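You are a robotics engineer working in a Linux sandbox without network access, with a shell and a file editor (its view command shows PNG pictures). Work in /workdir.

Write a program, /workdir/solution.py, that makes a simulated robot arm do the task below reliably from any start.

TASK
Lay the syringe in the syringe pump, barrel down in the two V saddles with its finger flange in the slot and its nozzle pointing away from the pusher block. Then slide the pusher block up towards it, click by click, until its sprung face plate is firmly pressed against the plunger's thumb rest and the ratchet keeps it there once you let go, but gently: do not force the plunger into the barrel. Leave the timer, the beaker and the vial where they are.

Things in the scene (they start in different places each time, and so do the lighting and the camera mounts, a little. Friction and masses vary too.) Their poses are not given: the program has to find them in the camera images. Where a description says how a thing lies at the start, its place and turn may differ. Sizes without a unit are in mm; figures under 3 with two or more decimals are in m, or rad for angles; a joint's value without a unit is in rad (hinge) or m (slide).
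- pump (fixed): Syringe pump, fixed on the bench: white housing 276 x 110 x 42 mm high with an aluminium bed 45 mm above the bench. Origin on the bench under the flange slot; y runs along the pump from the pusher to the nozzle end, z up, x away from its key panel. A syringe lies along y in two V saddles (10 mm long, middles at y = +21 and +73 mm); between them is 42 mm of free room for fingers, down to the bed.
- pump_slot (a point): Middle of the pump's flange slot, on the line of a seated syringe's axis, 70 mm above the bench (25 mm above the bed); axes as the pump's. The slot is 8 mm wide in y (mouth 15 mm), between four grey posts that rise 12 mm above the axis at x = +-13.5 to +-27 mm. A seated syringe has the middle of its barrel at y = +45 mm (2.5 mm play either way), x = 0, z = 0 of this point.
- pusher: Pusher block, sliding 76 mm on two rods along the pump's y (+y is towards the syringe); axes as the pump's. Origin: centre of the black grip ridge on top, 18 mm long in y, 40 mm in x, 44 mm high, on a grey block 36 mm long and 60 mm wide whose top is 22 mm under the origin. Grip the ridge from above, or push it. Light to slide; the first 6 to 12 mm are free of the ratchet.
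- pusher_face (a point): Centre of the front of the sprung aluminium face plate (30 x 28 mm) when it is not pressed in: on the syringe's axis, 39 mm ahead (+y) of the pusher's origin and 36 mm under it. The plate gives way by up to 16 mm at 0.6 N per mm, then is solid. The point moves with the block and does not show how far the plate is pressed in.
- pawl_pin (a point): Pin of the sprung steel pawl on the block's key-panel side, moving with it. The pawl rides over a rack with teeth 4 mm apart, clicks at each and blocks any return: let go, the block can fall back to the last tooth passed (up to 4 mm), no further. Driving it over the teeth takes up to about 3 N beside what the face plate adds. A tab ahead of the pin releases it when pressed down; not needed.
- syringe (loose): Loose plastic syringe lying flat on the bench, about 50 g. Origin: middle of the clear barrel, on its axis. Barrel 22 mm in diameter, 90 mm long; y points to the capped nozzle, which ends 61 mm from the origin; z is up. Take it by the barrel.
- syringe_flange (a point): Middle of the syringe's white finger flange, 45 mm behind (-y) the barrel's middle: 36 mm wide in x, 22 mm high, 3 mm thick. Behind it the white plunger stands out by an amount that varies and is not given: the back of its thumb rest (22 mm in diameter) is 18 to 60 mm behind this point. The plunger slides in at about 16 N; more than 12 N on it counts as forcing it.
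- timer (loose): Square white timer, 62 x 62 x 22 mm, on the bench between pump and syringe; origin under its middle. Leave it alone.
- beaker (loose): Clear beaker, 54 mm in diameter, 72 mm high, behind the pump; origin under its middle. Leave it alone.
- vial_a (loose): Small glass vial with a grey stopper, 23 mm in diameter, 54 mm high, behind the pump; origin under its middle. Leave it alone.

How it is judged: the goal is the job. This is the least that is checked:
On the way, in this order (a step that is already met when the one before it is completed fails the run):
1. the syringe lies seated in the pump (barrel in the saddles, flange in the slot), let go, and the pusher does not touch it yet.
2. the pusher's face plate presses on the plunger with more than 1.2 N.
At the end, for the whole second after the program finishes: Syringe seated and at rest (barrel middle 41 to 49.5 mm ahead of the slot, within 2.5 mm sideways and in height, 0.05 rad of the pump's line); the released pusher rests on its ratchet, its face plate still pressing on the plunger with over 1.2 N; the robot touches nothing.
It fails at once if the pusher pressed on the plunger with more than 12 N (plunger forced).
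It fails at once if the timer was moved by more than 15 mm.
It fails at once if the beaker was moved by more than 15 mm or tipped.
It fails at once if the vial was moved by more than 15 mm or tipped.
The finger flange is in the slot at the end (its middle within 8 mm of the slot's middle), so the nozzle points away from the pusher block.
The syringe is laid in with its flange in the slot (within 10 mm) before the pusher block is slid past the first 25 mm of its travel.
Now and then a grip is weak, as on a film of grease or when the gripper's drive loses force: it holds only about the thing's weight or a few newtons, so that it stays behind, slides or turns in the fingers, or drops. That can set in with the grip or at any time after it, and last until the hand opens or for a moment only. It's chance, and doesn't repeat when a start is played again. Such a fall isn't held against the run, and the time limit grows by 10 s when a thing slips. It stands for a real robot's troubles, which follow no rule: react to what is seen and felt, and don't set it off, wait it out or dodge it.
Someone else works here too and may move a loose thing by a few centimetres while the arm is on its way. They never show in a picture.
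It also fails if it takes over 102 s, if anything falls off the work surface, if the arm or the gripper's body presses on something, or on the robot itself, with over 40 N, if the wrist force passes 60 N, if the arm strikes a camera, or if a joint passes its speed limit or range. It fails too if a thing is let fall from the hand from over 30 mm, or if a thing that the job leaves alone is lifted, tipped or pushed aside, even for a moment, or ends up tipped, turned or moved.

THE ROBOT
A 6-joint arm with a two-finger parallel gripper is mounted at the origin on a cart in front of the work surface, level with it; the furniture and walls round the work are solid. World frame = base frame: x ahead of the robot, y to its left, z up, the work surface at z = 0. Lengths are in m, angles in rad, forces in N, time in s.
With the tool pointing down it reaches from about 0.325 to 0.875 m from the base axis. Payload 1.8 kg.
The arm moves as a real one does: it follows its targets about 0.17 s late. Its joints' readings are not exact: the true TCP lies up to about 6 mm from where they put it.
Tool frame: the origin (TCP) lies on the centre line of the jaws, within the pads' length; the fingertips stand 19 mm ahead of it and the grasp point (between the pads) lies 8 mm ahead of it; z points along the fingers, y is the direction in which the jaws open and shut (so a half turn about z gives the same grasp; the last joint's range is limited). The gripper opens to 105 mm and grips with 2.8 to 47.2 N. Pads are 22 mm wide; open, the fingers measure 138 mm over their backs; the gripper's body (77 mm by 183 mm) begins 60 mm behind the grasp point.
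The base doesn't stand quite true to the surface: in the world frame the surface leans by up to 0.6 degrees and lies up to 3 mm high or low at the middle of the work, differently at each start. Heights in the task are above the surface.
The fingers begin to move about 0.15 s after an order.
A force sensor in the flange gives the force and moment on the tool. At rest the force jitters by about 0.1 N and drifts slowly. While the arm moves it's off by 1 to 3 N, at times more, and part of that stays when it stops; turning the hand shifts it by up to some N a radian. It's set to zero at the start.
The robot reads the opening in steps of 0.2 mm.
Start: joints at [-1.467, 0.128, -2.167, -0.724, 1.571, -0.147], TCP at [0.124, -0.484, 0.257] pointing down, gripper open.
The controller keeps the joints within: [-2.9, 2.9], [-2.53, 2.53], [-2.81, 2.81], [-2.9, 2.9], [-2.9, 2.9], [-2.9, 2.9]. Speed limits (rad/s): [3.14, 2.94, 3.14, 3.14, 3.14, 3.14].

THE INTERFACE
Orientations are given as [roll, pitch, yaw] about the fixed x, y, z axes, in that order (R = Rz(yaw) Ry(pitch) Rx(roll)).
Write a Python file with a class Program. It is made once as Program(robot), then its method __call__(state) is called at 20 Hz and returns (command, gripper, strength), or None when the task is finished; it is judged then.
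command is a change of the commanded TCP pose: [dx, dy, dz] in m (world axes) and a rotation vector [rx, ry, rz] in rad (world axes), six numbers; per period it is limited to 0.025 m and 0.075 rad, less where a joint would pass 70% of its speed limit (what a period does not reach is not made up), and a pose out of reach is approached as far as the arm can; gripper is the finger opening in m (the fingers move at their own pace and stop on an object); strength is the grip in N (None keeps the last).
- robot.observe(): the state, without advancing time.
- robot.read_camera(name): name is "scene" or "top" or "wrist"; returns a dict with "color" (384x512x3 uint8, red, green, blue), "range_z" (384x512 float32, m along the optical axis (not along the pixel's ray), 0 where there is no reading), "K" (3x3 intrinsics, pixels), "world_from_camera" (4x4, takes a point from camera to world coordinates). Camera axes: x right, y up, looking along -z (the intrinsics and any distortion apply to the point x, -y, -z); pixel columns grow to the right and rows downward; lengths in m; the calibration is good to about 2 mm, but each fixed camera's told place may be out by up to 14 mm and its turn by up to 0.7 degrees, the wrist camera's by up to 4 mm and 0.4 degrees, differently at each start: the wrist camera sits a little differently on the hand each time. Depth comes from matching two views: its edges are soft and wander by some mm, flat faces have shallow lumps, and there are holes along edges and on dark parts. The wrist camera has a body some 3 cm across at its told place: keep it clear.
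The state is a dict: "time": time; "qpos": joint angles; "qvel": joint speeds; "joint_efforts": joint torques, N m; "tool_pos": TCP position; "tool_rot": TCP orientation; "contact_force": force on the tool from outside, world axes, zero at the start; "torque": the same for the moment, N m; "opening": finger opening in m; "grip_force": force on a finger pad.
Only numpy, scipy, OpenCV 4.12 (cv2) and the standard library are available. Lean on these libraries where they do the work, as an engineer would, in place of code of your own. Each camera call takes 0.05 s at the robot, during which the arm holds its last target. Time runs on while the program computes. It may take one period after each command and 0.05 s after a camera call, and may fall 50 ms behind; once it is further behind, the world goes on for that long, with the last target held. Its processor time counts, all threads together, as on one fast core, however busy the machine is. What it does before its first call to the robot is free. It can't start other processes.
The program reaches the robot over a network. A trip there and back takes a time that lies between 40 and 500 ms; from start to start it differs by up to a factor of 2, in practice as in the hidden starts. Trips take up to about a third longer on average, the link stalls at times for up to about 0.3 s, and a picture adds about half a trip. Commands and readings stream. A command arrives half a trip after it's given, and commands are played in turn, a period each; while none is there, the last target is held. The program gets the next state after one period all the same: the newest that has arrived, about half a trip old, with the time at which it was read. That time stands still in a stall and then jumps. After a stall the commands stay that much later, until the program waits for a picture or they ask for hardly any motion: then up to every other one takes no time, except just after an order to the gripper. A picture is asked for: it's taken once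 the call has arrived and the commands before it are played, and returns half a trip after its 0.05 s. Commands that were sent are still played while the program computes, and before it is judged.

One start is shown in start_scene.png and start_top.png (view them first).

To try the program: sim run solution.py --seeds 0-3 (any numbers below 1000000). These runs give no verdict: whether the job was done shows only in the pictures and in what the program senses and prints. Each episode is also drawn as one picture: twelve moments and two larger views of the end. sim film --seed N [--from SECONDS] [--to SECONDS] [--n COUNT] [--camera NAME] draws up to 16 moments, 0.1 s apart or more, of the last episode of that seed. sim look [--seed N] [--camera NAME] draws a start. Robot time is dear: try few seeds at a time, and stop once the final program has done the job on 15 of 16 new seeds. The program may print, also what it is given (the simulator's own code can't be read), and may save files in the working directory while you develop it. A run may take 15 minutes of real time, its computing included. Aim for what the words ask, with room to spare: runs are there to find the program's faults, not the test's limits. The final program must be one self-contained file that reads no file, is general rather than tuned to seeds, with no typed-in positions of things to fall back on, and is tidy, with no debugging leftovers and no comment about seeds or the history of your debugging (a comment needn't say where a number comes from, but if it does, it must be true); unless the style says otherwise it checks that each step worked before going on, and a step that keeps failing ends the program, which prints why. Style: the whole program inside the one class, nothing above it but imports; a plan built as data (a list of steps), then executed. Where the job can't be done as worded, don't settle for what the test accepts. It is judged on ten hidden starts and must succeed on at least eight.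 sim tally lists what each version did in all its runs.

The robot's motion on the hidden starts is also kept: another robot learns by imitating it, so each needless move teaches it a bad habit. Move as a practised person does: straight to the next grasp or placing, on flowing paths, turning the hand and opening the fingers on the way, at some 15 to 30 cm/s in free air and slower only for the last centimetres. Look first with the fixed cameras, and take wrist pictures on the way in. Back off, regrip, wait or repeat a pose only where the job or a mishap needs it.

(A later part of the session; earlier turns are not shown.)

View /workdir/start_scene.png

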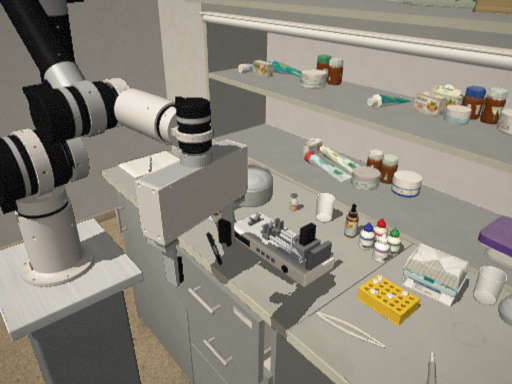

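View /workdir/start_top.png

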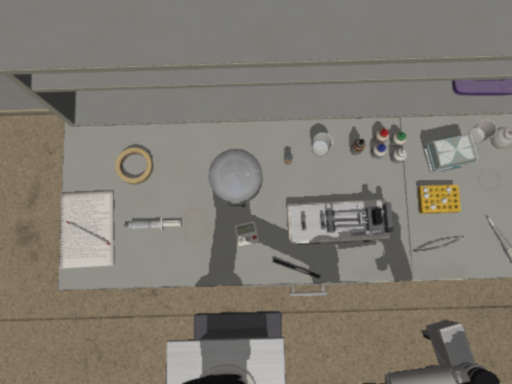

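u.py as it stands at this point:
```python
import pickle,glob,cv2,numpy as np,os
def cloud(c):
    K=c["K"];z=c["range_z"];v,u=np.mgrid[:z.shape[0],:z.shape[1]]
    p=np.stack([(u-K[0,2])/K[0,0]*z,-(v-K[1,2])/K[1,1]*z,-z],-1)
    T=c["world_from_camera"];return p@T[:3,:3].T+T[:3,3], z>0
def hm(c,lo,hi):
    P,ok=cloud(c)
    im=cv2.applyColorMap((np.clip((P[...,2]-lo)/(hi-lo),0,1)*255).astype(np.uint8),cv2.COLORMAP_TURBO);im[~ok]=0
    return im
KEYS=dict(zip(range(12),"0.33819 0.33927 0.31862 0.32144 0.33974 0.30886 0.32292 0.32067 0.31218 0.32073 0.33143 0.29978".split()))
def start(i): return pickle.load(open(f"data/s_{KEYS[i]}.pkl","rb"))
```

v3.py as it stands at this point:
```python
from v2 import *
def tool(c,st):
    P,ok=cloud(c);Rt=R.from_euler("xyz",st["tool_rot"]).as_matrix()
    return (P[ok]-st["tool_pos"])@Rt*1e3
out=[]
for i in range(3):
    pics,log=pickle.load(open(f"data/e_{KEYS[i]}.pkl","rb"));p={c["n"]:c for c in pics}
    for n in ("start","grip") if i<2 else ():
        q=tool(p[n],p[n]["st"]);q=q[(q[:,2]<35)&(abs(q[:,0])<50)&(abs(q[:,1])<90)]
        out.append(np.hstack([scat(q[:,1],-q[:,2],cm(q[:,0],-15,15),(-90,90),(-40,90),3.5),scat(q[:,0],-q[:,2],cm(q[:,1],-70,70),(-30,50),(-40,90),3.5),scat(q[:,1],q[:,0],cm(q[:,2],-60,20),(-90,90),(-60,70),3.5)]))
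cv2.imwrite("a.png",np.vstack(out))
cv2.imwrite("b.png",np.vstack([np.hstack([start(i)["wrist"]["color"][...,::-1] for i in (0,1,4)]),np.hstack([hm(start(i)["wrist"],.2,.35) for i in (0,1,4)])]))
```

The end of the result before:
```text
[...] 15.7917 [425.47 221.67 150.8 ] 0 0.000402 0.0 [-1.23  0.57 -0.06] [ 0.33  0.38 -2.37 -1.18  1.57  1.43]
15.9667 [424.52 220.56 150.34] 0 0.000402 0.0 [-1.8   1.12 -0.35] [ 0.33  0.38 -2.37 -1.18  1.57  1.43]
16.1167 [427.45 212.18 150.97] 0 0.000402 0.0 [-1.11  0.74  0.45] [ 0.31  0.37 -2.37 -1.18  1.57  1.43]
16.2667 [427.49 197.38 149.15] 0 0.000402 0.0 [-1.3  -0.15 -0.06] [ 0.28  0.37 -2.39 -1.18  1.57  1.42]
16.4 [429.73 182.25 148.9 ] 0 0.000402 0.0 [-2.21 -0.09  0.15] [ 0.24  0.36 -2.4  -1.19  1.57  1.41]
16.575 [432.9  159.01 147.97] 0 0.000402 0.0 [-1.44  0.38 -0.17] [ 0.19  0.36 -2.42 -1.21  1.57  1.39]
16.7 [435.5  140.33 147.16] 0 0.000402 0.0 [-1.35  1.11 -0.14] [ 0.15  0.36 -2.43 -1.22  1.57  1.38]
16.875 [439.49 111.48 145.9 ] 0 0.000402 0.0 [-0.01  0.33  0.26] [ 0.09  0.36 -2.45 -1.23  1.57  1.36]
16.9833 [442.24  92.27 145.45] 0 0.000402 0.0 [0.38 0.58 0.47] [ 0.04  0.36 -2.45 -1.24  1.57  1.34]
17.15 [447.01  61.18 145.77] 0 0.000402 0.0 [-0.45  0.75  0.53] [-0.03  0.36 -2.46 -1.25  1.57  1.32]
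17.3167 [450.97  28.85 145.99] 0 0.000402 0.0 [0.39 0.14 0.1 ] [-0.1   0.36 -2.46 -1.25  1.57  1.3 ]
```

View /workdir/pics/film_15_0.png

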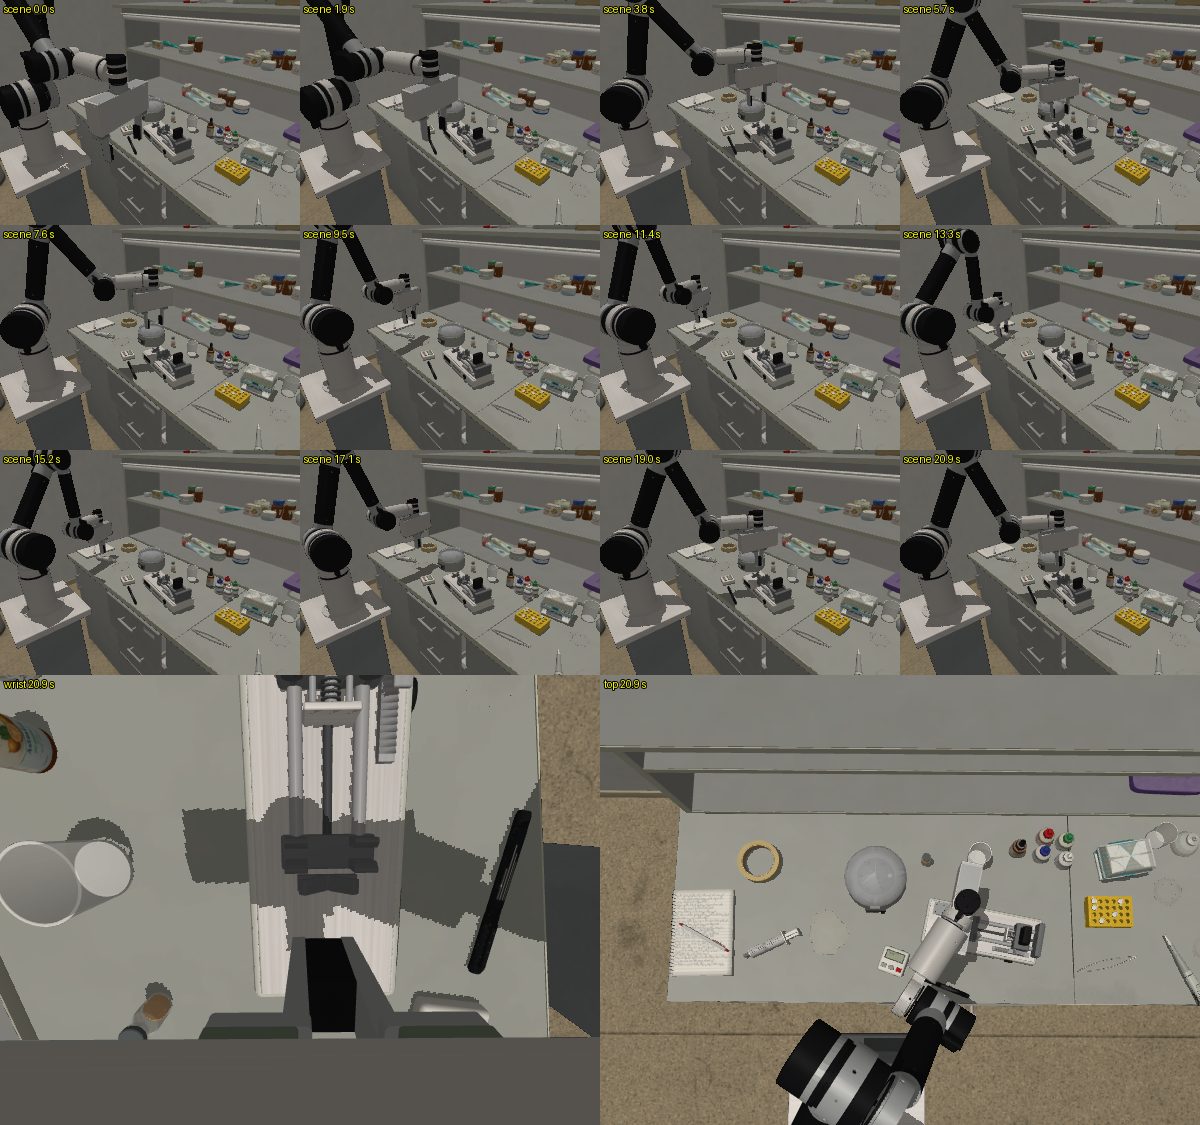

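```bash
cd /workdir; cat > solution.py <<'E'
import cv2
import numpy as np
from scipy import ndimage
from scipy.optimize import least_squares
from scipy.spatial import ConvexHull, cKDTree
from scipy.spatial.transform import Rotation


class Program:
    """Lays the syringe in the pump and brings the pusher up against its plunger.

    Poses are 4x4 matrices in the world frame, lengths are in m. A syringe's pose
    has its origin in the flange, the pump's on the bench under the slot. Each step
    is a generator of arm commands that returns None, or the reason why it failed.
    """

    PERIOD = 0.05
    TRIES = 4

    # Hand
    TIP = 0.019                 # fingertips ahead of the TCP
    PAD = 0.011                 # half the width of a pad
    GRIP = 25.0
    LOOK_OPENING = 0.070
    CLEAR_OPENING = 0.044
    PUSH_OPENING = 0.016
    WRIST_RANGE = 2.82
    FAST, NEAR, TURN = 0.27, 0.15, 1.1

    # Syringe
    RADIUS = 0.011
    BARREL_MIDDLE = 0.045       # ahead of the flange
    GRASP_HEIGHT = 0.011        # of the TCP above the axis

    # Pump
    AXIS_HEIGHT = 0.070
    BLOCK_TOP = 0.084
    SLOT_PLAY = 0.0025
    FACE_AHEAD = 0.039          # of the pusher's origin
    PUSHER_END = -0.045         # furthest the pusher's origin is sent
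    PRESS = 0.011               # how far the face plate is pressed in, of its 16 mm
    LEAST_PRESS = 0.0045
    SPRING = 600.0

    # Shapes seen from above: (|x| from, |x| to, y from, y to, height), later over earlier.
    PUMP_SHAPE = [(0, 0.068, -0.178, 0.122, 0.0), (0, 0.055, -0.166, 0.110, 0.044),
                  (0.016, 0.024, -0.100, -0.010, 0.057), (0, 0.027, -0.010, 0.010, 0.057),
                  (0.0135, 0.027, -0.010, -0.004, 0.081), (0.0135, 0.027, 0.004, 0.010, 0.081),
                  (0, 0.018, 0.016, 0.026, 0.064), (0, 0.018, 0.068, 0.078, 0.064),
                  (0, 0.030, -0.160, -0.103, 0.084)]
    BARREL_SHAPE = [(0, 0.032, -0.050, 0.050, 0.0), (0, 0.014, -0.050, 0.050, 0.010),
                    (0, 0.009, -0.050, 0.050, 0.020)]

    def __init__(self, robot):
        self.robot = robot
        self.state = robot.observe()
        self.target = np.r_[self.state["tool_pos"], self.state["tool_rot"]]
        self.target[3] %= 2 * np.pi
        self.home = self.pose(self.target[:3], self.target[3:])
        self.opening = self.state["opening"]
        self.sag = np.zeros(3)      # reported minus commanded position, at rest
        self.camera_fix = None      # corrects the wrist camera's told pose
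        self.overview = None        # fresh top view, if there is one
        self.clutter = None         # points on whatever stands on the bench
        self.pump = self.syringe = self.in_hand = self.picked_at = None
        self.plunger = None         # from the flange to the back of the thumb rest
        self.pusher = None          # y of the pusher's origin in the pump

        # (name, action, step to go back to if it fails)
        self.plan = [
            ("survey", self.survey, "survey"),
            ("find syringe", self.find_syringe, "find syringe"),
            ("reach", self.reach, "find syringe"),
            ("grasp", self.grasp, "find syringe"),
            ("carry", self.carry, "find syringe"),
            ("lay in", self.lay_in, "find syringe"),
            ("check seat", self.check_seat, "find syringe"),
            ("push", self.push, "check seat"),
            ("check press", self.check_press, "check seat"),
        ]
        self.commands = self.execute()

    def __call__(self, state):
        self.state = state
        command = next(self.commands, None)
        return None if command is None else (command, self.opening, self.GRIP)

    def execute(self):
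        names = [name for name, _, _ in self.plan]
        failures = dict.fromkeys(names, 0)
        index = 0
        while index < len(self.plan):
            name, action, fallback = self.plan[index]
            trouble = yield from action()
            if trouble is None:
                index += 1
                continue
            failures[name] += 1
            if failures[name] == self.TRIES:
                print(f"Giving up, '{name}' keeps failing: {trouble}")
                return
            print(f"'{name}' failed: {trouble}; going back to '{fallback}'")
            index = names.index(fallback)
        print(f"Done: the face plate presses with about {self.SPRING * self.pressed():.1f} N")

    # ------------------------------------------------------------------ steps

    def survey(self):
        """Calibrate the wrist camera and find the pump from above."""
        yield from self.hold(1)
        self.camera_fix = self.calibrate(self.robot.read_camera("wrist"))
        if self.camera_fix is None:
            return "the wrist camera does not show the fingers"
        points, bench = self.overview = self.view("top")
        flat = self.into(bench, points)
        self.clutter = flat[(flat[:, 2] > 0.012) & (flat[:, 2] < 0.16)]
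        rough, _ = self.match(flat, self.PUMP_SHAPE, 0.008, np.radians(np.arange(0, 360, 6)))
        pump, misfit = self.match_pump(flat, rough, 0.004)
        if misfit > 0.016:
            return "no pump in sight"
        self.pump = pump

    def find_syringe(self):
        """Get a rough pose of the syringe, unless it is known."""
        if self.syringe is None and self.overview is None:
            self.opening = self.LOOK_OPENING
            yield from self.move([(self.raised_to(0.17), self.NEAR)])
            points, _ = yield from self.look()
            self.syringe, _ = self.fit_syringe(points)
        if self.syringe is None:
            self.syringe = self.spot_syringe(*(self.overview or self.view("top")))
        self.overview = None
        if self.syringe is None:
            yield from self.move(self.route(self.home))
            self.overview = self.view("top")
            return "no syringe in sight"

    def reach(self):
        """Bring the open hand over the syringe and measure how it lies."""
        self.opening = self.LOOK_OPENING
        for height in (0.080, 0.060):
            hover = self.hand_at(self.levelled(self.syringe), self.BARREL_MIDDLE, height)
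            yield from self.move(self.route(hover))
            points, _ = yield from self.look()
            self.syringe, _ = self.fit_syringe(points)
            if self.syringe is None:
                return "the syringe is not under the hand"
            shift, turn = self.difference(hover, self.grasp_pose())
            if np.hypot(*shift[:2]) < 0.045 and turn < 0.5:
                break

    def grasp(self):
        self.opening = self.CLEAR_OPENING
        self.picked_at = self.grasp_pose()
        path = [(self.grasp_pose(0.028), self.NEAR), (self.picked_at, 0.06)]
        if not (yield from self.move(path, self.bumped(10.0))):
            yield from self.move([(self.grasp_pose(0.05), self.NEAR)])
            return "the fingers met something on the way down"
        self.opening = 0.0
        yield from self.wait_for(lambda: self.state["opening"] < 0.015 or self.gripping(), 1.6)
        yield from self.hold(2)
        if not self.gripping():
            trouble = (f"no firm grip on the barrel ({self.state['grip_force']:.0f} N "
                       f"at {1000 * self.state['opening']:.0f} mm)")
            yield from self.release()
            return trouble

    def carry(self):
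        """Take the syringe over the saddles; measure it and the pump in one picture."""
        hover = self.hand_at(self.pump, self.BARREL_MIDDLE, self.AXIS_HEIGHT + 0.055)
        path = [(self.grasp_pose(0.03), self.NEAR)]
        path += self.route(hover, start=path[0][0], laden=True)
        if not (yield from self.move(path, self.dropped)):
            self.syringe = None
            return "the syringe slipped out of the fingers"
        points, bench = yield from self.look()
        hand = self.tool()
        held, self.plunger = self.fit_syringe(points[self.into(hand, points)[:, 2] < 0.075])
        if self.dropped():
            self.syringe = None
            return "the syringe slipped out of the fingers"
        rough, _ = self.match_pump(self.into(bench, points), self.pump, 0.002)
        pump = self.fit_pump(points, bench @ rough)
        if pump is None:
            yield from self.put_back()
            return "the pump's slot is not in sight"
        self.pump = pump
        if held is not None:
            self.in_hand = np.linalg.inv(held) @ hand
            ideal = self.hand_at(np.eye(4), self.BARREL_MIDDLE, self.GRASP_HEIGHT)
            shift, turn = self.difference(ideal, self.in_hand)
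            if abs(shift[1]) < 0.007 and turn < 0.3:
                return None
        yield from self.put_back()
        return "the syringe has slid or turned too far in the fingers"

    def lay_in(self):
        def seat(above):
            return self.pump @ self.pose([0, 0, self.AXIS_HEIGHT + above]) @ self.in_hand

        bumped = self.bumped(8.0)
        path = [(seat(0.032), 0.08), (seat(0.0005), 0.035)]
        seated = yield from self.move(path, lambda: bumped() or self.dropped())
        if not seated:
            yield from self.move([(self.tool(), self.NEAR)])
        yield from self.release()

    def check_seat(self):
        """Rise towards the pusher and see how the syringe lies and where the pusher stands."""
        lookout = self.hand_at(self.pump, 0.010, 0.160)
        yield from self.move([(self.raised_to(0.125), self.NEAR), (lookout, self.NEAR)])
        return (yield from self.inspect())

    def push(self):
        """Push the ridge from behind with the sides of the fingers, slowly once the plate touches."""
        def behind(pusher, height):
            return self.hand_at(self.pump, pusher - 0.009 - self.PAD, height)

        self.opening = self.PUSH_OPENING
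        high, low = 0.168, 0.123
        start, goal = self.pusher - 0.008, self.pusher_goal()
        touch = max(goal - self.PRESS - 0.002, start)
        path = [(behind(start - 0.004, high), 0.2), (behind(start - 0.002, low + 0.02), 0.1),
                (behind(start, low), 0.08), (behind(touch, low), 0.04), (behind(goal, low), 0.012)]
        if (yield from self.move(path, self.bumped(13.0))):
            yield from self.hold(3)
        reached = self.into(self.pump, self.tool()[:3, 3])[1] + 0.009 + self.PAD
        yield from self.move([(behind(reached - 0.007, low + 0.002), 0.04),
                              (behind(reached - 0.009, high), self.NEAR),
                              (self.hand_at(self.pump, -0.02, 0.19), self.NEAR)],
                             opening=(0.5, self.LOOK_OPENING))

    def check_press(self):
        trouble = yield from self.inspect()
        if trouble:
            return trouble
        on_last_tooth = self.pusher > self.PUSHER_END - 0.004 and self.pressed() > 0.0025
        if self.pressed() < self.LEAST_PRESS and not on_last_tooth:
            return f"the face plate is pressed in by only {1000 * self.pressed():.1f} mm"

    # --------------------------------------------------------- parts of steps

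    def inspect(self):
        """Measure the pump, the syringe in it and the pusher; return what is wrong, if anything."""
        points, bench = yield from self.look()
        pump = self.fit_pump(points, bench @ self.levelled(np.linalg.inv(bench) @ self.pump))
        if pump is not None:
            self.pump = pump
        local = self.into(self.pump, points)
        self.syringe, plunger = self.fit_syringe(points[(abs(local[:, 0]) < 0.07) & (local[:, 2] > 0.05)])
        if self.syringe is None:
            return "the syringe is not in the pump"
        self.plunger = self.plunger or plunger
        lie = np.linalg.inv(self.pump) @ self.syringe
        x, _, z = lie[:3, 3] + self.BARREL_MIDDLE * lie[:3, 1]
        if max(abs(x), abs(z - self.AXIS_HEIGHT)) > 0.0025 or abs(lie[1, 3]) > 0.0045 or lie[1, 1] < np.cos(0.05):
            return "the syringe is not seated"
        self.pusher = self.find_pusher(local)
        if self.pusher is None or self.plunger is None:
            return "the pusher or the thumb rest is not in sight"

    def put_back(self):
        """Set the syringe down where it was picked up, for a fresh grip."""
        above = self.pose([0, 0, 0.06]) @ self.picked_at
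        if (yield from self.move(self.route(above, laden=True), self.dropped)):
            yield from self.move([(self.picked_at, 0.04)], self.bumped(15.0))
        yield from self.release()

    def release(self):
        self.opening = self.CLEAR_OPENING
        yield from self.wait_for(lambda: self.state["opening"] > 0.028 and self.state["grip_force"] < 1, 2.0)

    def grasp_pose(self, above=0.0):
        """Hand pose on the barrel's middle, with the fingers straight down."""
        middle = self.syringe @ self.pose([0, self.BARREL_MIDDLE, 0])
        return self.hand_at(middle, 0, self.GRASP_HEIGHT + above)

    def pusher_goal(self):
        """Where the pusher has to go; it first slides the flange to the front of the slot."""
        return min(self.SLOT_PLAY - self.plunger + self.PRESS - self.FACE_AHEAD, self.PUSHER_END)

    def pressed(self):
        flange = self.into(self.pump, self.syringe[:3, 3])[1]
        return self.pusher + self.FACE_AHEAD - (flange - self.plunger)

    def gripping(self):
        return abs(self.state["opening"] - 2 * self.RADIUS) < 0.004 and self.state["grip_force"] > self.GRIP / 2

    def dropped(self):
        return self.state["opening"] < 0.015

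    def bumped(self, limit):
        """A test for whether the force on the tool has changed by more than limit from now."""
        rest = np.array(self.state["contact_force"])
        return lambda: np.linalg.norm(self.state["contact_force"] - rest) > limit

    # ----------------------------------------------------------------- motion

    def move(self, path, stop=None, opening=None):
        """Flow through a list of (pose, speed); return False if stop() cut it short.

        opening is (delay, width), an order for the fingers on the way.
        """
        knots, times = [self.target], [0.0]
        for pose, speed in path:
            knot = self.coordinates(pose)
            step = knot - knots[-1]
            times.append(times[-1] + max(np.linalg.norm(step[:3]) / speed,
                                         np.linalg.norm(step[3:]) / self.TURN, 1e-4))
            knots.append(knot)
        clock = np.arange(0, times[-1] + self.PERIOD, self.PERIOD)
        window = np.hanning(11)[1:-1]
        steps = np.column_stack([np.convolve(np.diff(np.interp(clock, times, column)), window / window.sum())
                                 for column in np.transpose(knots)])
        for count, step in enumerate(steps):
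            if stop is not None and stop():
                if np.linalg.norm(step[:3]) > self.NEAR * self.PERIOD:
                    for share in (0.75, 0.5, 0.25):
                        yield self.advance(share * step)
                return False
            if opening is not None and count * self.PERIOD >= opening[0]:
                self.opening = opening[1]
            yield self.advance(step)
        return True

    def advance(self, step):
        before = Rotation.from_euler("xyz", self.target[3:])
        self.target = self.target + step
        return np.r_[step[:3], (Rotation.from_euler("xyz", self.target[3:]) * before.inv()).as_rotvec()]

    def coordinates(self, pose):
        """Position and Euler angles to command for a pose, the yaw within the last joint's range."""
        roll, pitch, yaw = Rotation.from_matrix(pose[:3, :3]).as_euler("xyz")
        x, y, _ = self.state["tool_pos"]
        offset = self.wrap(self.state["tool_rot"][2] + self.state["qpos"][5] - np.arctan2(y, x))
        neutral = np.arctan2(pose[1, 3], pose[0, 3]) + offset
        yaw = neutral + np.clip(self.wrap(yaw - neutral), -self.WRIST_RANGE, self.WRIST_RANGE)
        return np.r_[pose[:3, 3] - self.sag, roll % (2 * np.pi), pitch, yaw]

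    def route(self, goal, start=None, laden=False):
        """A path to goal that bows round the robot's base and arches over what stands in the way."""
        first = self.target if start is None else self.coordinates(start)
        last = self.coordinates(goal)
        if np.linalg.norm((last - first)[:2]) < 0.08:
            return [(goal, self.NEAR)]
        share = np.linspace(0, 1, 25)
        knots = first + np.outer(share, last - first)
        middle = knots[12, :2].copy()
        bow = max(0.39 / np.linalg.norm(middle) - 1, 0)
        knots[:, :2] += np.outer(4 * share * (1 - share), bow * middle)
        front, back = (-0.085, 0.125) if laden else (-0.035, 0.035)
        for knot in knots[1:-1]:
            x, y, z = self.into(self.pose([*knot[:2], 0], [0, 0, knot[5]]), self.clutter).T
            under_fingers = z[(x > front) & (x < back) & (abs(y) < 0.06)].max(initial=0)
            under_body = z[(abs(x) < 0.06) & (abs(y) < 0.115)].max(initial=0)
            knot[2] = max(knot[2], under_fingers + self.TIP + 0.025, under_body - 0.03)
        outline = np.r_[np.c_[share, knots[:, 2]], [[0, -1], [1, -1]]]
        arch = np.sort(ConvexHull(outline).vertices)[:-2]
        knots[:, 2] = np.interp(share, *outline[arch].T)
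        return [(self.pose(knot[:3] + self.sag, knot[3:]), self.FAST) for knot in knots[1:]]

    def hold(self, periods):
        for _ in range(periods):
            yield np.zeros(6)

    def wait_for(self, condition, timeout):
        deadline = self.state["time"] + timeout
        while not condition() and self.state["time"] < deadline:
            yield np.zeros(6)

    # ------------------------------------------------------------- perception

    def look(self):
        """A wrist view, once the arm has caught up with its target."""
        yield from self.hold(3)
        view = self.view("wrist")
        self.state = self.robot.observe()
        self.sag = self.state["tool_pos"] - self.target[:3]
        return view

    def view(self, camera):
        """World points near bench height, each with its normal, and the frame of the bench's plane."""
        picture = self.robot.read_camera(camera)
        pose = picture["world_from_camera"] @ (self.camera_fix if camera == "wrist" else np.eye(4))
        depth = picture["range_z"]
        seen = (depth > 0).astype(np.float32)
        smooth = cv2.GaussianBlur(depth, (0, 0), 1.8) / np.maximum(cv2.GaussianBlur(seen, (0, 0), 1.8), 1e-3)
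        rays = self.rays(picture) @ pose[:3, :3].T.astype(np.float32)
        normals = np.cross(*np.gradient(rays * smooth[..., None], axis=(0, 1)))
        points = np.dstack([rays * depth[..., None] + pose[:3, 3].astype(np.float32), normals])
        points = points[(depth > 0) & (points[..., 2] > -0.04) & (points[..., 2] < 0.17)]
        points[:, 3:] /= np.linalg.norm(points[:, 3:], axis=1, keepdims=True) + 1e-20

        low = points[points[:, 2] < 0.035][::23]
        terms = np.c_[low[:, :2], np.ones(len(low))]
        plane = np.array([0, 0, np.percentile(low[:, 2], 35)])
        for band in (0.012, 0.008, 0.005, 0.004, 0.003):
            on = abs(low[:, 2] - terms @ plane) < band
            plane = np.linalg.lstsq(terms[on], low[on, 2], rcond=None)[0]
        return points, self.pose([0, 0, plane[2]], [plane[1], -plane[0], 0])

    @staticmethod
    def rays(picture):
        K = picture["K"]
        row, column = np.indices(picture["range_z"].shape)
        return np.dstack([(column - K[0, 2]) / K[0, 0], (K[1, 2] - row) / K[1, 1],
                          -np.ones(row.shape)]).astype(np.float32)

    def calibrate(self, picture):
        """The shift of the wrist camera that puts three faces of the fingers where they belong."""
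        mount = np.linalg.inv(self.tool()) @ picture["world_from_camera"]
        depth = picture["range_z"]
        points = (self.rays(picture) * depth[..., None])[(depth > 0.08) & (depth < 0.2)]
        points = points @ mount[:3, :3].T + mount[:3, 3]
        shift = np.zeros(3)
        for band in (0.006, 0.003, 0.002, 0.0015):
            x, y, z = (points + shift).T
            out = abs(y) - self.state["opening"] / 2
            side = (out > 0.0095) & (out < 0.014) & (abs(z + 0.008) < 0.016) & (abs(x - 0.010) < band)
            inner = (abs(out - 0.0088) < band) & (abs(z + 0.042) < 0.008) & (abs(x) < 0.005)
            pad_top = (abs(out - 0.005) < 0.003) & (abs(x) < 0.008) & (abs(z + 0.027) < band)
            left, right = inner & (y > 0), inner & (y < 0)
            if min(side.sum(), left.sum(), right.sum(), pad_top.sum()) < 10:
                return None
            shift -= [np.median(x[side]) - 0.010, (np.median(y[left]) + np.median(y[right])) / 2,
                      np.median(z[pad_top]) + 0.027]
        return self.pose(mount[:3, :3].T @ shift)

    def match(self, flat, shape, cell, headings):
        """Best pose of a shape in the height map of points in the bench frame, and its rms misfit."""
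        corner = flat[:, :2].min(axis=0)
        index = np.round((flat[:, :2] - corner) / cell).astype(int)
        size = index.max(axis=0) + 1
        index = np.ravel_multi_index(index.T, size)
        ceiling = max(part[4] for part in shape) + 0.01
        count = np.bincount(index, minlength=size.prod()).reshape(size)
        total = np.bincount(index, np.clip(flat[:, 2], 0, ceiling), size.prod()).reshape(size)
        height, seen = np.float32(total / np.maximum(count, 1)), np.float32(count > 0)

        reach = int(np.hypot(shape[0][1], shape[0][2]) / cell) + 1
        u, v = cell * np.mgrid[-reach:reach + 1, -reach:reach + 1]
        found = []
        for heading in headings:
            x, y = abs(u * np.cos(heading) + v * np.sin(heading)), v * np.cos(heading) - u * np.sin(heading)
            model, mask = np.zeros((2, *u.shape), np.float32)
            for x0, x1, y0, y1, top in shape:
                part = (x >= x0) & (x <= x1) & (y >= y0) & (y <= y1)
                model[part], mask[part] = top, 1
            hh, hm, mm, cover = (cv2.filter2D(image, -1, kernel, borderType=cv2.BORDER_CONSTANT) for image, kernel
                                 in ((height ** 2, mask), (height, model), (seen, model ** 2), (seen, mask)))
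            cost = np.where(cover > 0.8 * cover.max(), (hh - 2 * hm + mm) / np.maximum(cover, 1), np.inf)
            found.append((cost.min(), heading, np.unravel_index(cost.argmin(), size)))
        cost, heading, at = min(found)
        return self.pose([*(corner + cell * np.array(at)), 0], [0, 0, heading]), np.sqrt(max(cost, 0))

    def match_pump(self, flat, guess, cell):
        x, y, _ = self.into(guess, flat).T
        near = (abs(x) < 0.11) & (y > -0.22) & (y < 0.16) & (flat[:, 2] < 0.09)
        return self.match(flat[near], self.PUMP_SHAPE, cell, self.heading(guess) + 6 * cell * np.arange(-2, 3))

    def spot_syringe(self, points, bench):
        """Rough pose in a top view, which does not tell the two ends apart."""
        flat = self.into(bench, points)
        flat = flat[abs(np.hypot(flat[:, 0], flat[:, 1]) - 0.58) < 0.32]
        middle, misfit = self.match(flat, self.BARREL_SHAPE, 0.004,
                                    self.heading(self.pump) + np.radians(np.arange(-90, 90, 7.5)))
        return middle @ self.pose([0, -self.BARREL_MIDDLE, self.RADIUS]) if misfit < 0.007 else None

    def fit_pump(self, points, guess):
        """Refine the pump's pose on its posts, rods and bed, leaving out where a syringe may lie."""
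        local = self.into(guess, points)
        x, y, z = local.T
        posts = local[(abs(abs(x) - 0.025) < 0.006) & (abs(y) < 0.014) & (abs(z - 0.075) < 0.011)]
        rods = local[(abs(abs(x) - 0.020) < 0.006) & (abs(y + 0.05) < 0.036) & (abs(z - 0.056) < 0.004)][::2]
        bed = local[(abs(abs(x) - 0.038) < 0.007) & (abs(y) < 0.04) & (abs(z - 0.045) < 0.004)][::10]
        if len(posts) < 60 or len(rods) < 40 or len(bed) < 20:
            return None

        def change(values):
            return self.pose(values[:3], [0, 0, values[3]])

        def distances(values):
            frame = change(values)
            p, r, b = (self.into(frame, part) for part in (posts, rods, bed))
            box = abs(abs(p) - [0.02025, 0.007, 0.060]) - [0.00675, 0.003, 0.022]
            return np.r_[np.linalg.norm(np.maximum(box, 0), axis=1) + np.minimum(box.max(axis=1), 0),
                         np.hypot(abs(r[:, 0]) - 0.020, r[:, 2] - 0.0533) - 0.004, b[:, 2] - 0.045]

        fit = least_squares(distances, np.zeros(4), loss="soft_l1", f_scale=0.001,
                            x_scale=[0.001, 0.001, 0.001, 0.02], ftol=1e-4)
        return guess @ change(fit.x) if np.median(abs(fit.fun[:len(posts)])) < 0.0015 else None

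    def find_barrel(self, points):
        """Rough frame on the barrel's axis, where the normals of its surface meet one radius deep."""
        points = points[(points[:, 5] > 0.6) & (points[:, 5] < 0.985)]
        if len(points) < 200:
            return None
        points = points[::1 + len(points) // 12000]
        centres = points[:, :3] - self.RADIUS * points[:, 3:]
        crowd = cKDTree(centres).query_ball_point(centres, 0.002, return_length=True)
        random = np.random.default_rng(0)
        best, best_score = None, 0.0
        for seed in random.choice(len(centres), 60, p=crowd ** 2.0 / np.sum(crowd ** 2.0)):
            offsets = centres - centres[seed]
            distance = np.linalg.norm(offsets, axis=1)
            if np.sum(distance < 0.012) < 20:
                continue
            line = cv2.fitLine(offsets[distance < 0.012], cv2.DIST_L2, 0, 0.01, 0.01).ravel()
            axis, near = line[:3], np.flatnonzero(distance < 0.06)
            on = near[np.linalg.norm(np.cross(offsets[near] - line[3:], axis), axis=1) < 0.002]
            lean = points[on, 3:] @ np.cross(axis, [0, 0, 1])
            score = min(np.sum(lean > 0.15), np.sum(lean < -0.15))
            if score > best_score:
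                best_score = score
                best = self.pose(centres[on].mean(axis=0), [np.arcsin(axis[2]), 0, np.arctan2(-axis[0], axis[1])])
        return best

    def fit_syringe(self, points):
        """The syringe's pose and plunger length in a wrist view; None for what is not seen."""
        frame = self.find_barrel(points)
        if frame is None:
            return None, None
        points = points[np.linalg.norm(self.into(frame, points) * [1, 0.2, 1], axis=1) < 0.04]

        def change(values):
            return self.pose([values[0], 0, values[1]], [values[2], 0, values[3]])

        def distances(values, skin):
            return np.hypot(*self.into(change(values), skin)[:, ::2].T) - self.RADIUS

        for centre, half in ((0.0, 0.03), (0.045, 0.04)):
            x, y, z = (local := self.into(frame, points)).T
            skin = local[(abs(np.hypot(x, z) - self.RADIUS) < 0.003) & (abs(y - centre) < half) & (z > 0.005)]
            if len(skin) < 150:
                return None, None
            fit = least_squares(distances, np.zeros(4), args=(skin,), loss="soft_l1", f_scale=0.001,
                                x_scale=[0.001, 0.001, 0.03, 0.03], ftol=1e-4)
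            frame = frame @ change(fit.x)

            # The flange's square shoulders stand out of the round barrel.
            x, y, z = self.into(frame, points).T
            shoulders = (np.hypot(x, z) > 0.0125) & (abs(x) < 0.0125) & (abs(z - 0.009) < 0.004)
            flange = self.peak(y[shoulders & (abs(y - centre) > 0.012) & (abs(y - centre) < 0.075)])
            if flange is None or np.median(abs(fit.fun)) > 0.001:
                return None, None
            frame = frame @ self.pose([0, flange, 0], [0, 0, np.pi if flange > centre else 0])

        x, y, z = self.into(frame, points).T
        rim = self.peak(y[(abs(np.hypot(x, z) - 0.0108) < 0.002) & (z > 0.004) & (abs(y + 0.039) < 0.026)])
        return frame, None if rim is None else 0.0015 - rim

    def find_pusher(self, local):
        """The pusher's y, from the front edge of its block's top either side of the face plate."""
        x, y, z = local.T
        top = y[(abs(abs(x) - 0.023) < 0.004) & (abs(z - self.BLOCK_TOP) < 0.002) & (y < -0.016) & (y > -0.15)]
        if len(top) < 40:
            return None
        return np.sort(top)[-10] - 0.018

    @staticmethod
    def peak(values):
        """Middle of the densest 4 mm of values, or None if there is no cluster."""
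        if len(values) < 6:
            return None
        close = abs(values[:, None] - values) < 0.002
        cluster = values[close[close.sum(axis=1).argmax()]]
        return float(cluster.mean()) if len(cluster) >= 6 else None

    # --------------------------------------------------------------- geometry

    def tool(self):
        return self.pose(self.state["tool_pos"], self.state["tool_rot"])

    def raised_to(self, height):
        x, y, z = self.target[:3] + self.sag
        return self.pose([x, y, max(z, height)], self.target[3:])

    def hand_at(self, frame, y, z):
        """Hand pointing down in a frame, its jaws along x and its camera on the -y side."""
        return frame @ self.pose([0, y, z], [np.pi, 0, -np.pi / 2])

    def levelled(self, frame):
        return self.pose(frame[:3, 3], [0, 0, self.heading(frame)])

    @staticmethod
    def pose(position, angles=(0, 0, 0)):
        matrix = np.eye(4)
        matrix[:3, :3], matrix[:3, 3] = Rotation.from_euler("xyz", angles).as_matrix(), position
        return matrix

    @staticmethod
    def into(frame, points):
        return (points[..., :3] - frame[:3, 3]) @ frame[:3, :3]

    @staticmethod
    def difference(first, second):
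        return second[:3, 3] - first[:3, 3], Rotation.from_matrix(first[:3, :3].T @ second[:3, :3]).magnitude()

    @staticmethod
    def heading(frame):
        return np.arctan2(-frame[0, 1], frame[1, 1])

    @staticmethod
    def wrap(angle):
        return (angle + np.pi) % (2 * np.pi) - np.pi
E
cat > off.py <<'E'
from u import *
import time
from solution import Program
from scipy.spatial.transform import Rotation as R
np.set_printoptions(precision=1,suppress=True,linewidth=170)
class Fake:
    def __init__(s,d): s.d=dict(d)
    def observe(s): return s.d["state"]
    def read_camera(s,n): return s.d[n]
def f(T): return None if T is None else np.r_[T[:3,3]*1e3,R.from_matrix(T[:3,:3]).as_euler("xyz",degrees=True)]
if __name__=="__main__":
 for i in range(12):
    r=Fake(start(i));p=Program(r);m=p.match;L=[]
    def mm(*a):
        o=m(*a);L.append(o[1]*1e3);return o
    p.match=mm
    t=time.process_time();list(p.survey());ov=p.overview;list(p.find_syringe());t=time.process_time()-t
    pts=ov[0];p.spot_syringe(pts[np.linalg.norm(pts[:,:2]-p.syringe[:2,3],axis=1)>.11],ov[1])
    print(i,f(p.pump),f(p.syringe),np.array(L),round(t,2))
    if i<3:
        for c in pickle.load(open(f"data/e_{KEYS[i]}.pkl","rb"))[0][1:]:
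            r.d["wrist"]=c;t=time.process_time();pts,b=p.view("wrist");t1=time.process_time()
            s,l=p.fit_syringe(pts);t2=time.process_time();o=""
            if c["n"][:4] in("pump","held"):
                g,_=p.match_pump(p.into(b,pts),p.pump,.002);P=p.fit_pump(pts,b@g);o=(f(g)[[0,1,5]],f(P),P is not None and p.find_pusher(p.into(P,pts)))
            print("   ",c["n"],f(s),l and round(l*1e3,1),*o,np.diff([t,t1,t2,time.process_time()])*1e3)
E
OMP_NUM_THREADS=1 OPENBLAS_NUM_THREADS=1 python3 off.py
```

```text
0 [ 476.6 -264.3    0.     0.     0.   -12. ] [445.7 177.1  11.    0.    0.   25.5] [12.  11.5  3.8  4.9] 1.07
    pump_moving None None [ 471.2 -261.7  -11.3] [ 470.3 -265.9   -1.7    0.6    0.1  -10.4] -0.11445872104825075 [ 60.7  65.7 147.7]
    pump None None [ 471.7 -260.4  -11.3] [ 470.8 -265.9   -1.8    0.6    0.1  -10.9] -0.1142327743075374 [ 48.1  57.7 143. ]
    pump_low None None [ 471.2 -264.4  -11.3] [ 469.8 -266.    -1.7    0.6    0.   -10.5] None [ 39.   87.7 152.1]
    syr_moving [433.5 177.7  12.1   0.6  -0.   24.9] 36.0 [40.7 89.4  0.4]
    syr [433.2 177.9  12.1   0.7   0.   24.8] 36.5 [40.9 93.6  0.3]
    syr_low [433.1 177.6  12.2   0.5  -0.   24.8] 36.5 [45.8 80.5  0.3]
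    grip [444.2 181.8  12.3   0.5   0.   26.8] 36.3 [ 49.1 103.    0.4]
    held None None [ 469.4 -266.   -10.6] [ 469.8 -266.2   -1.7    0.6    0.   -10.5] None [ 34.7  67.4 159.2]
1 [ 486.7 -332.6    0.     0.     0.     9.2] [424.6  89.6  11.    0.    0.  -20.8] [12.7 11.3  3.4  3.9] 1.11
    pump_moving None None [ 494.9 -339.4   10.6] [ 493.4 -334.6   -2.9    0.5    0.6   10.7] -0.04083927584429403 [ 58.   63.3 163. ]
    pump None None [ 494.9 -339.3   10.6] None False [ 45.2  57.  138.8]
    pump_low None None [ 493.5 -334.1   10.6] [ 493.1 -334.7   -3.     0.5    0.6   10.7] None [ 37.7  77.6 137.5]
    syr_moving [432.5  78.2   9.1  -0.2   0.  -21.6] 36.3 [ 40.4 103.    0.4]
    syr [432.3  78.4   9.   -0.1   0.  -21.9] 36.5 [37.3 98.2  0.3]
    syr_low [432.3  78.1   9.   -0.2   0.  -21.8] 36.2 [48.8 76.4  0.4]
    grip [426.6  79.    9.   -0.1  -0.  -16.4] 36.3 [ 48.1 107.3   0.3]
    held [ 498.5 -349.8  109.     2.7    0.    18.3] 36.2 [ 494.  -336.9   10.6] [ 493.3 -335.    -3.1    0.5    0.6   10.7] None [ 39.1  93.7 146.4]
2 [ 550.6 -325.2    0.     0.     0.    -9.2] [429.1 173.   11.    0.    0.  -16.7] [13.5 11.7  3.8  4.3] 1.07
    pump_moving None None [ 538.  -323.1   -9.2] [ 538.3 -325.4   -6.2    0.6    0.4   -9.1] -0.11533649355808244 [ 52.8  69.9 129.9]
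    pump None None [ 540.  -319.7   -9.2] [ 538.4 -325.2   -6.2    0.6    0.4   -9.1] -0.11571850162475368 [ 43.5  70.7 155.4]
    pump_low None None [ 538.6 -324.    -9.2] [ 538.4 -325.2   -6.1    0.6    0.4   -9.1] None [ 38.8  70.  121.5]
    syr_moving [433.4 156.9   9.    0.5  -0.  -12.9] 48.2 [37.  79.9  0.5]
    syr [433.6 156.8   9.2   0.3   0.  -12.8] 48.1 [41.5 81.2  0.4]
    syr_low [433.6 156.4   9.1   0.3   0.  -12.8] 47.7 [48.7 74.1  0.3]
    grip [430.4 156.5   9.2   0.4  -0.  -10.1] 47.6 [ 40.8 103.1   0.3]
    held [ 556.5 -341.1  110.     2.6    0.    -4.4] 47.6 [ 550.6 -295.6  -10.6] [ 553.9 -302.7   -5.7    0.6    0.5  -18.7] None [ 38.  102.  156.4]
3 [ 458.9 -311.6    0.     0.     0.     3.2] [468.3 169.4  11.    0.    0.  -19.3] [13.9 11.3  3.8  7.4] 1.01
4 [ 482.8 -308.1    0.     0.     0.    -9.2] [424.8  60.3  11.    0.    0.  -16.7] [13.8 12.   3.8  4. ] 1.04
5 [ 501.4 -327.4    0.     0.     0.    -6. ] [457.6   1.4  11.    0.    0.  -28.5] [12.1 11.6  3.9  4.1] 1.08
6 [ 495.5 -309.4    0.     0.     0.    -3.2] [449.3 161.   11.    0.    0.  -10.7] [14.3 11.8  4.5  5.1] 1.06
7 [ 445.8 -280.5    0.     0.     0.    -6. ] [444.8 168.5  11.    0.    0.    1.5] [13.1 11.6  4.1  4.6] 1.07
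8 [ 522.4 -318.4    0.     0.     0.     6. ] [443.3 144.3  11.    0.    0.   -1.5] [13.1 10.9  3.9  5.4] 1.05
9 [ 493.5 -230.7    0.     0.     0.     6. ] [551.6 195.   11.    0.    0.   36. ] [12.6 11.3  4.3  5.6] 1.1
10 [ 500.7 -254.1    0.     0.     0.    -8.8] [ 311.4 -813.4   11.     0.     0.   -61.3] [13.8 12.4  3.6  4.4] 1.1
11 [ 398.7 -313.7    0.     0.     0.   -10.6] [478.7 120.6  11.    0.    0.  -40.6] [12.8 11.4  4.1  4.9] 1.07
```

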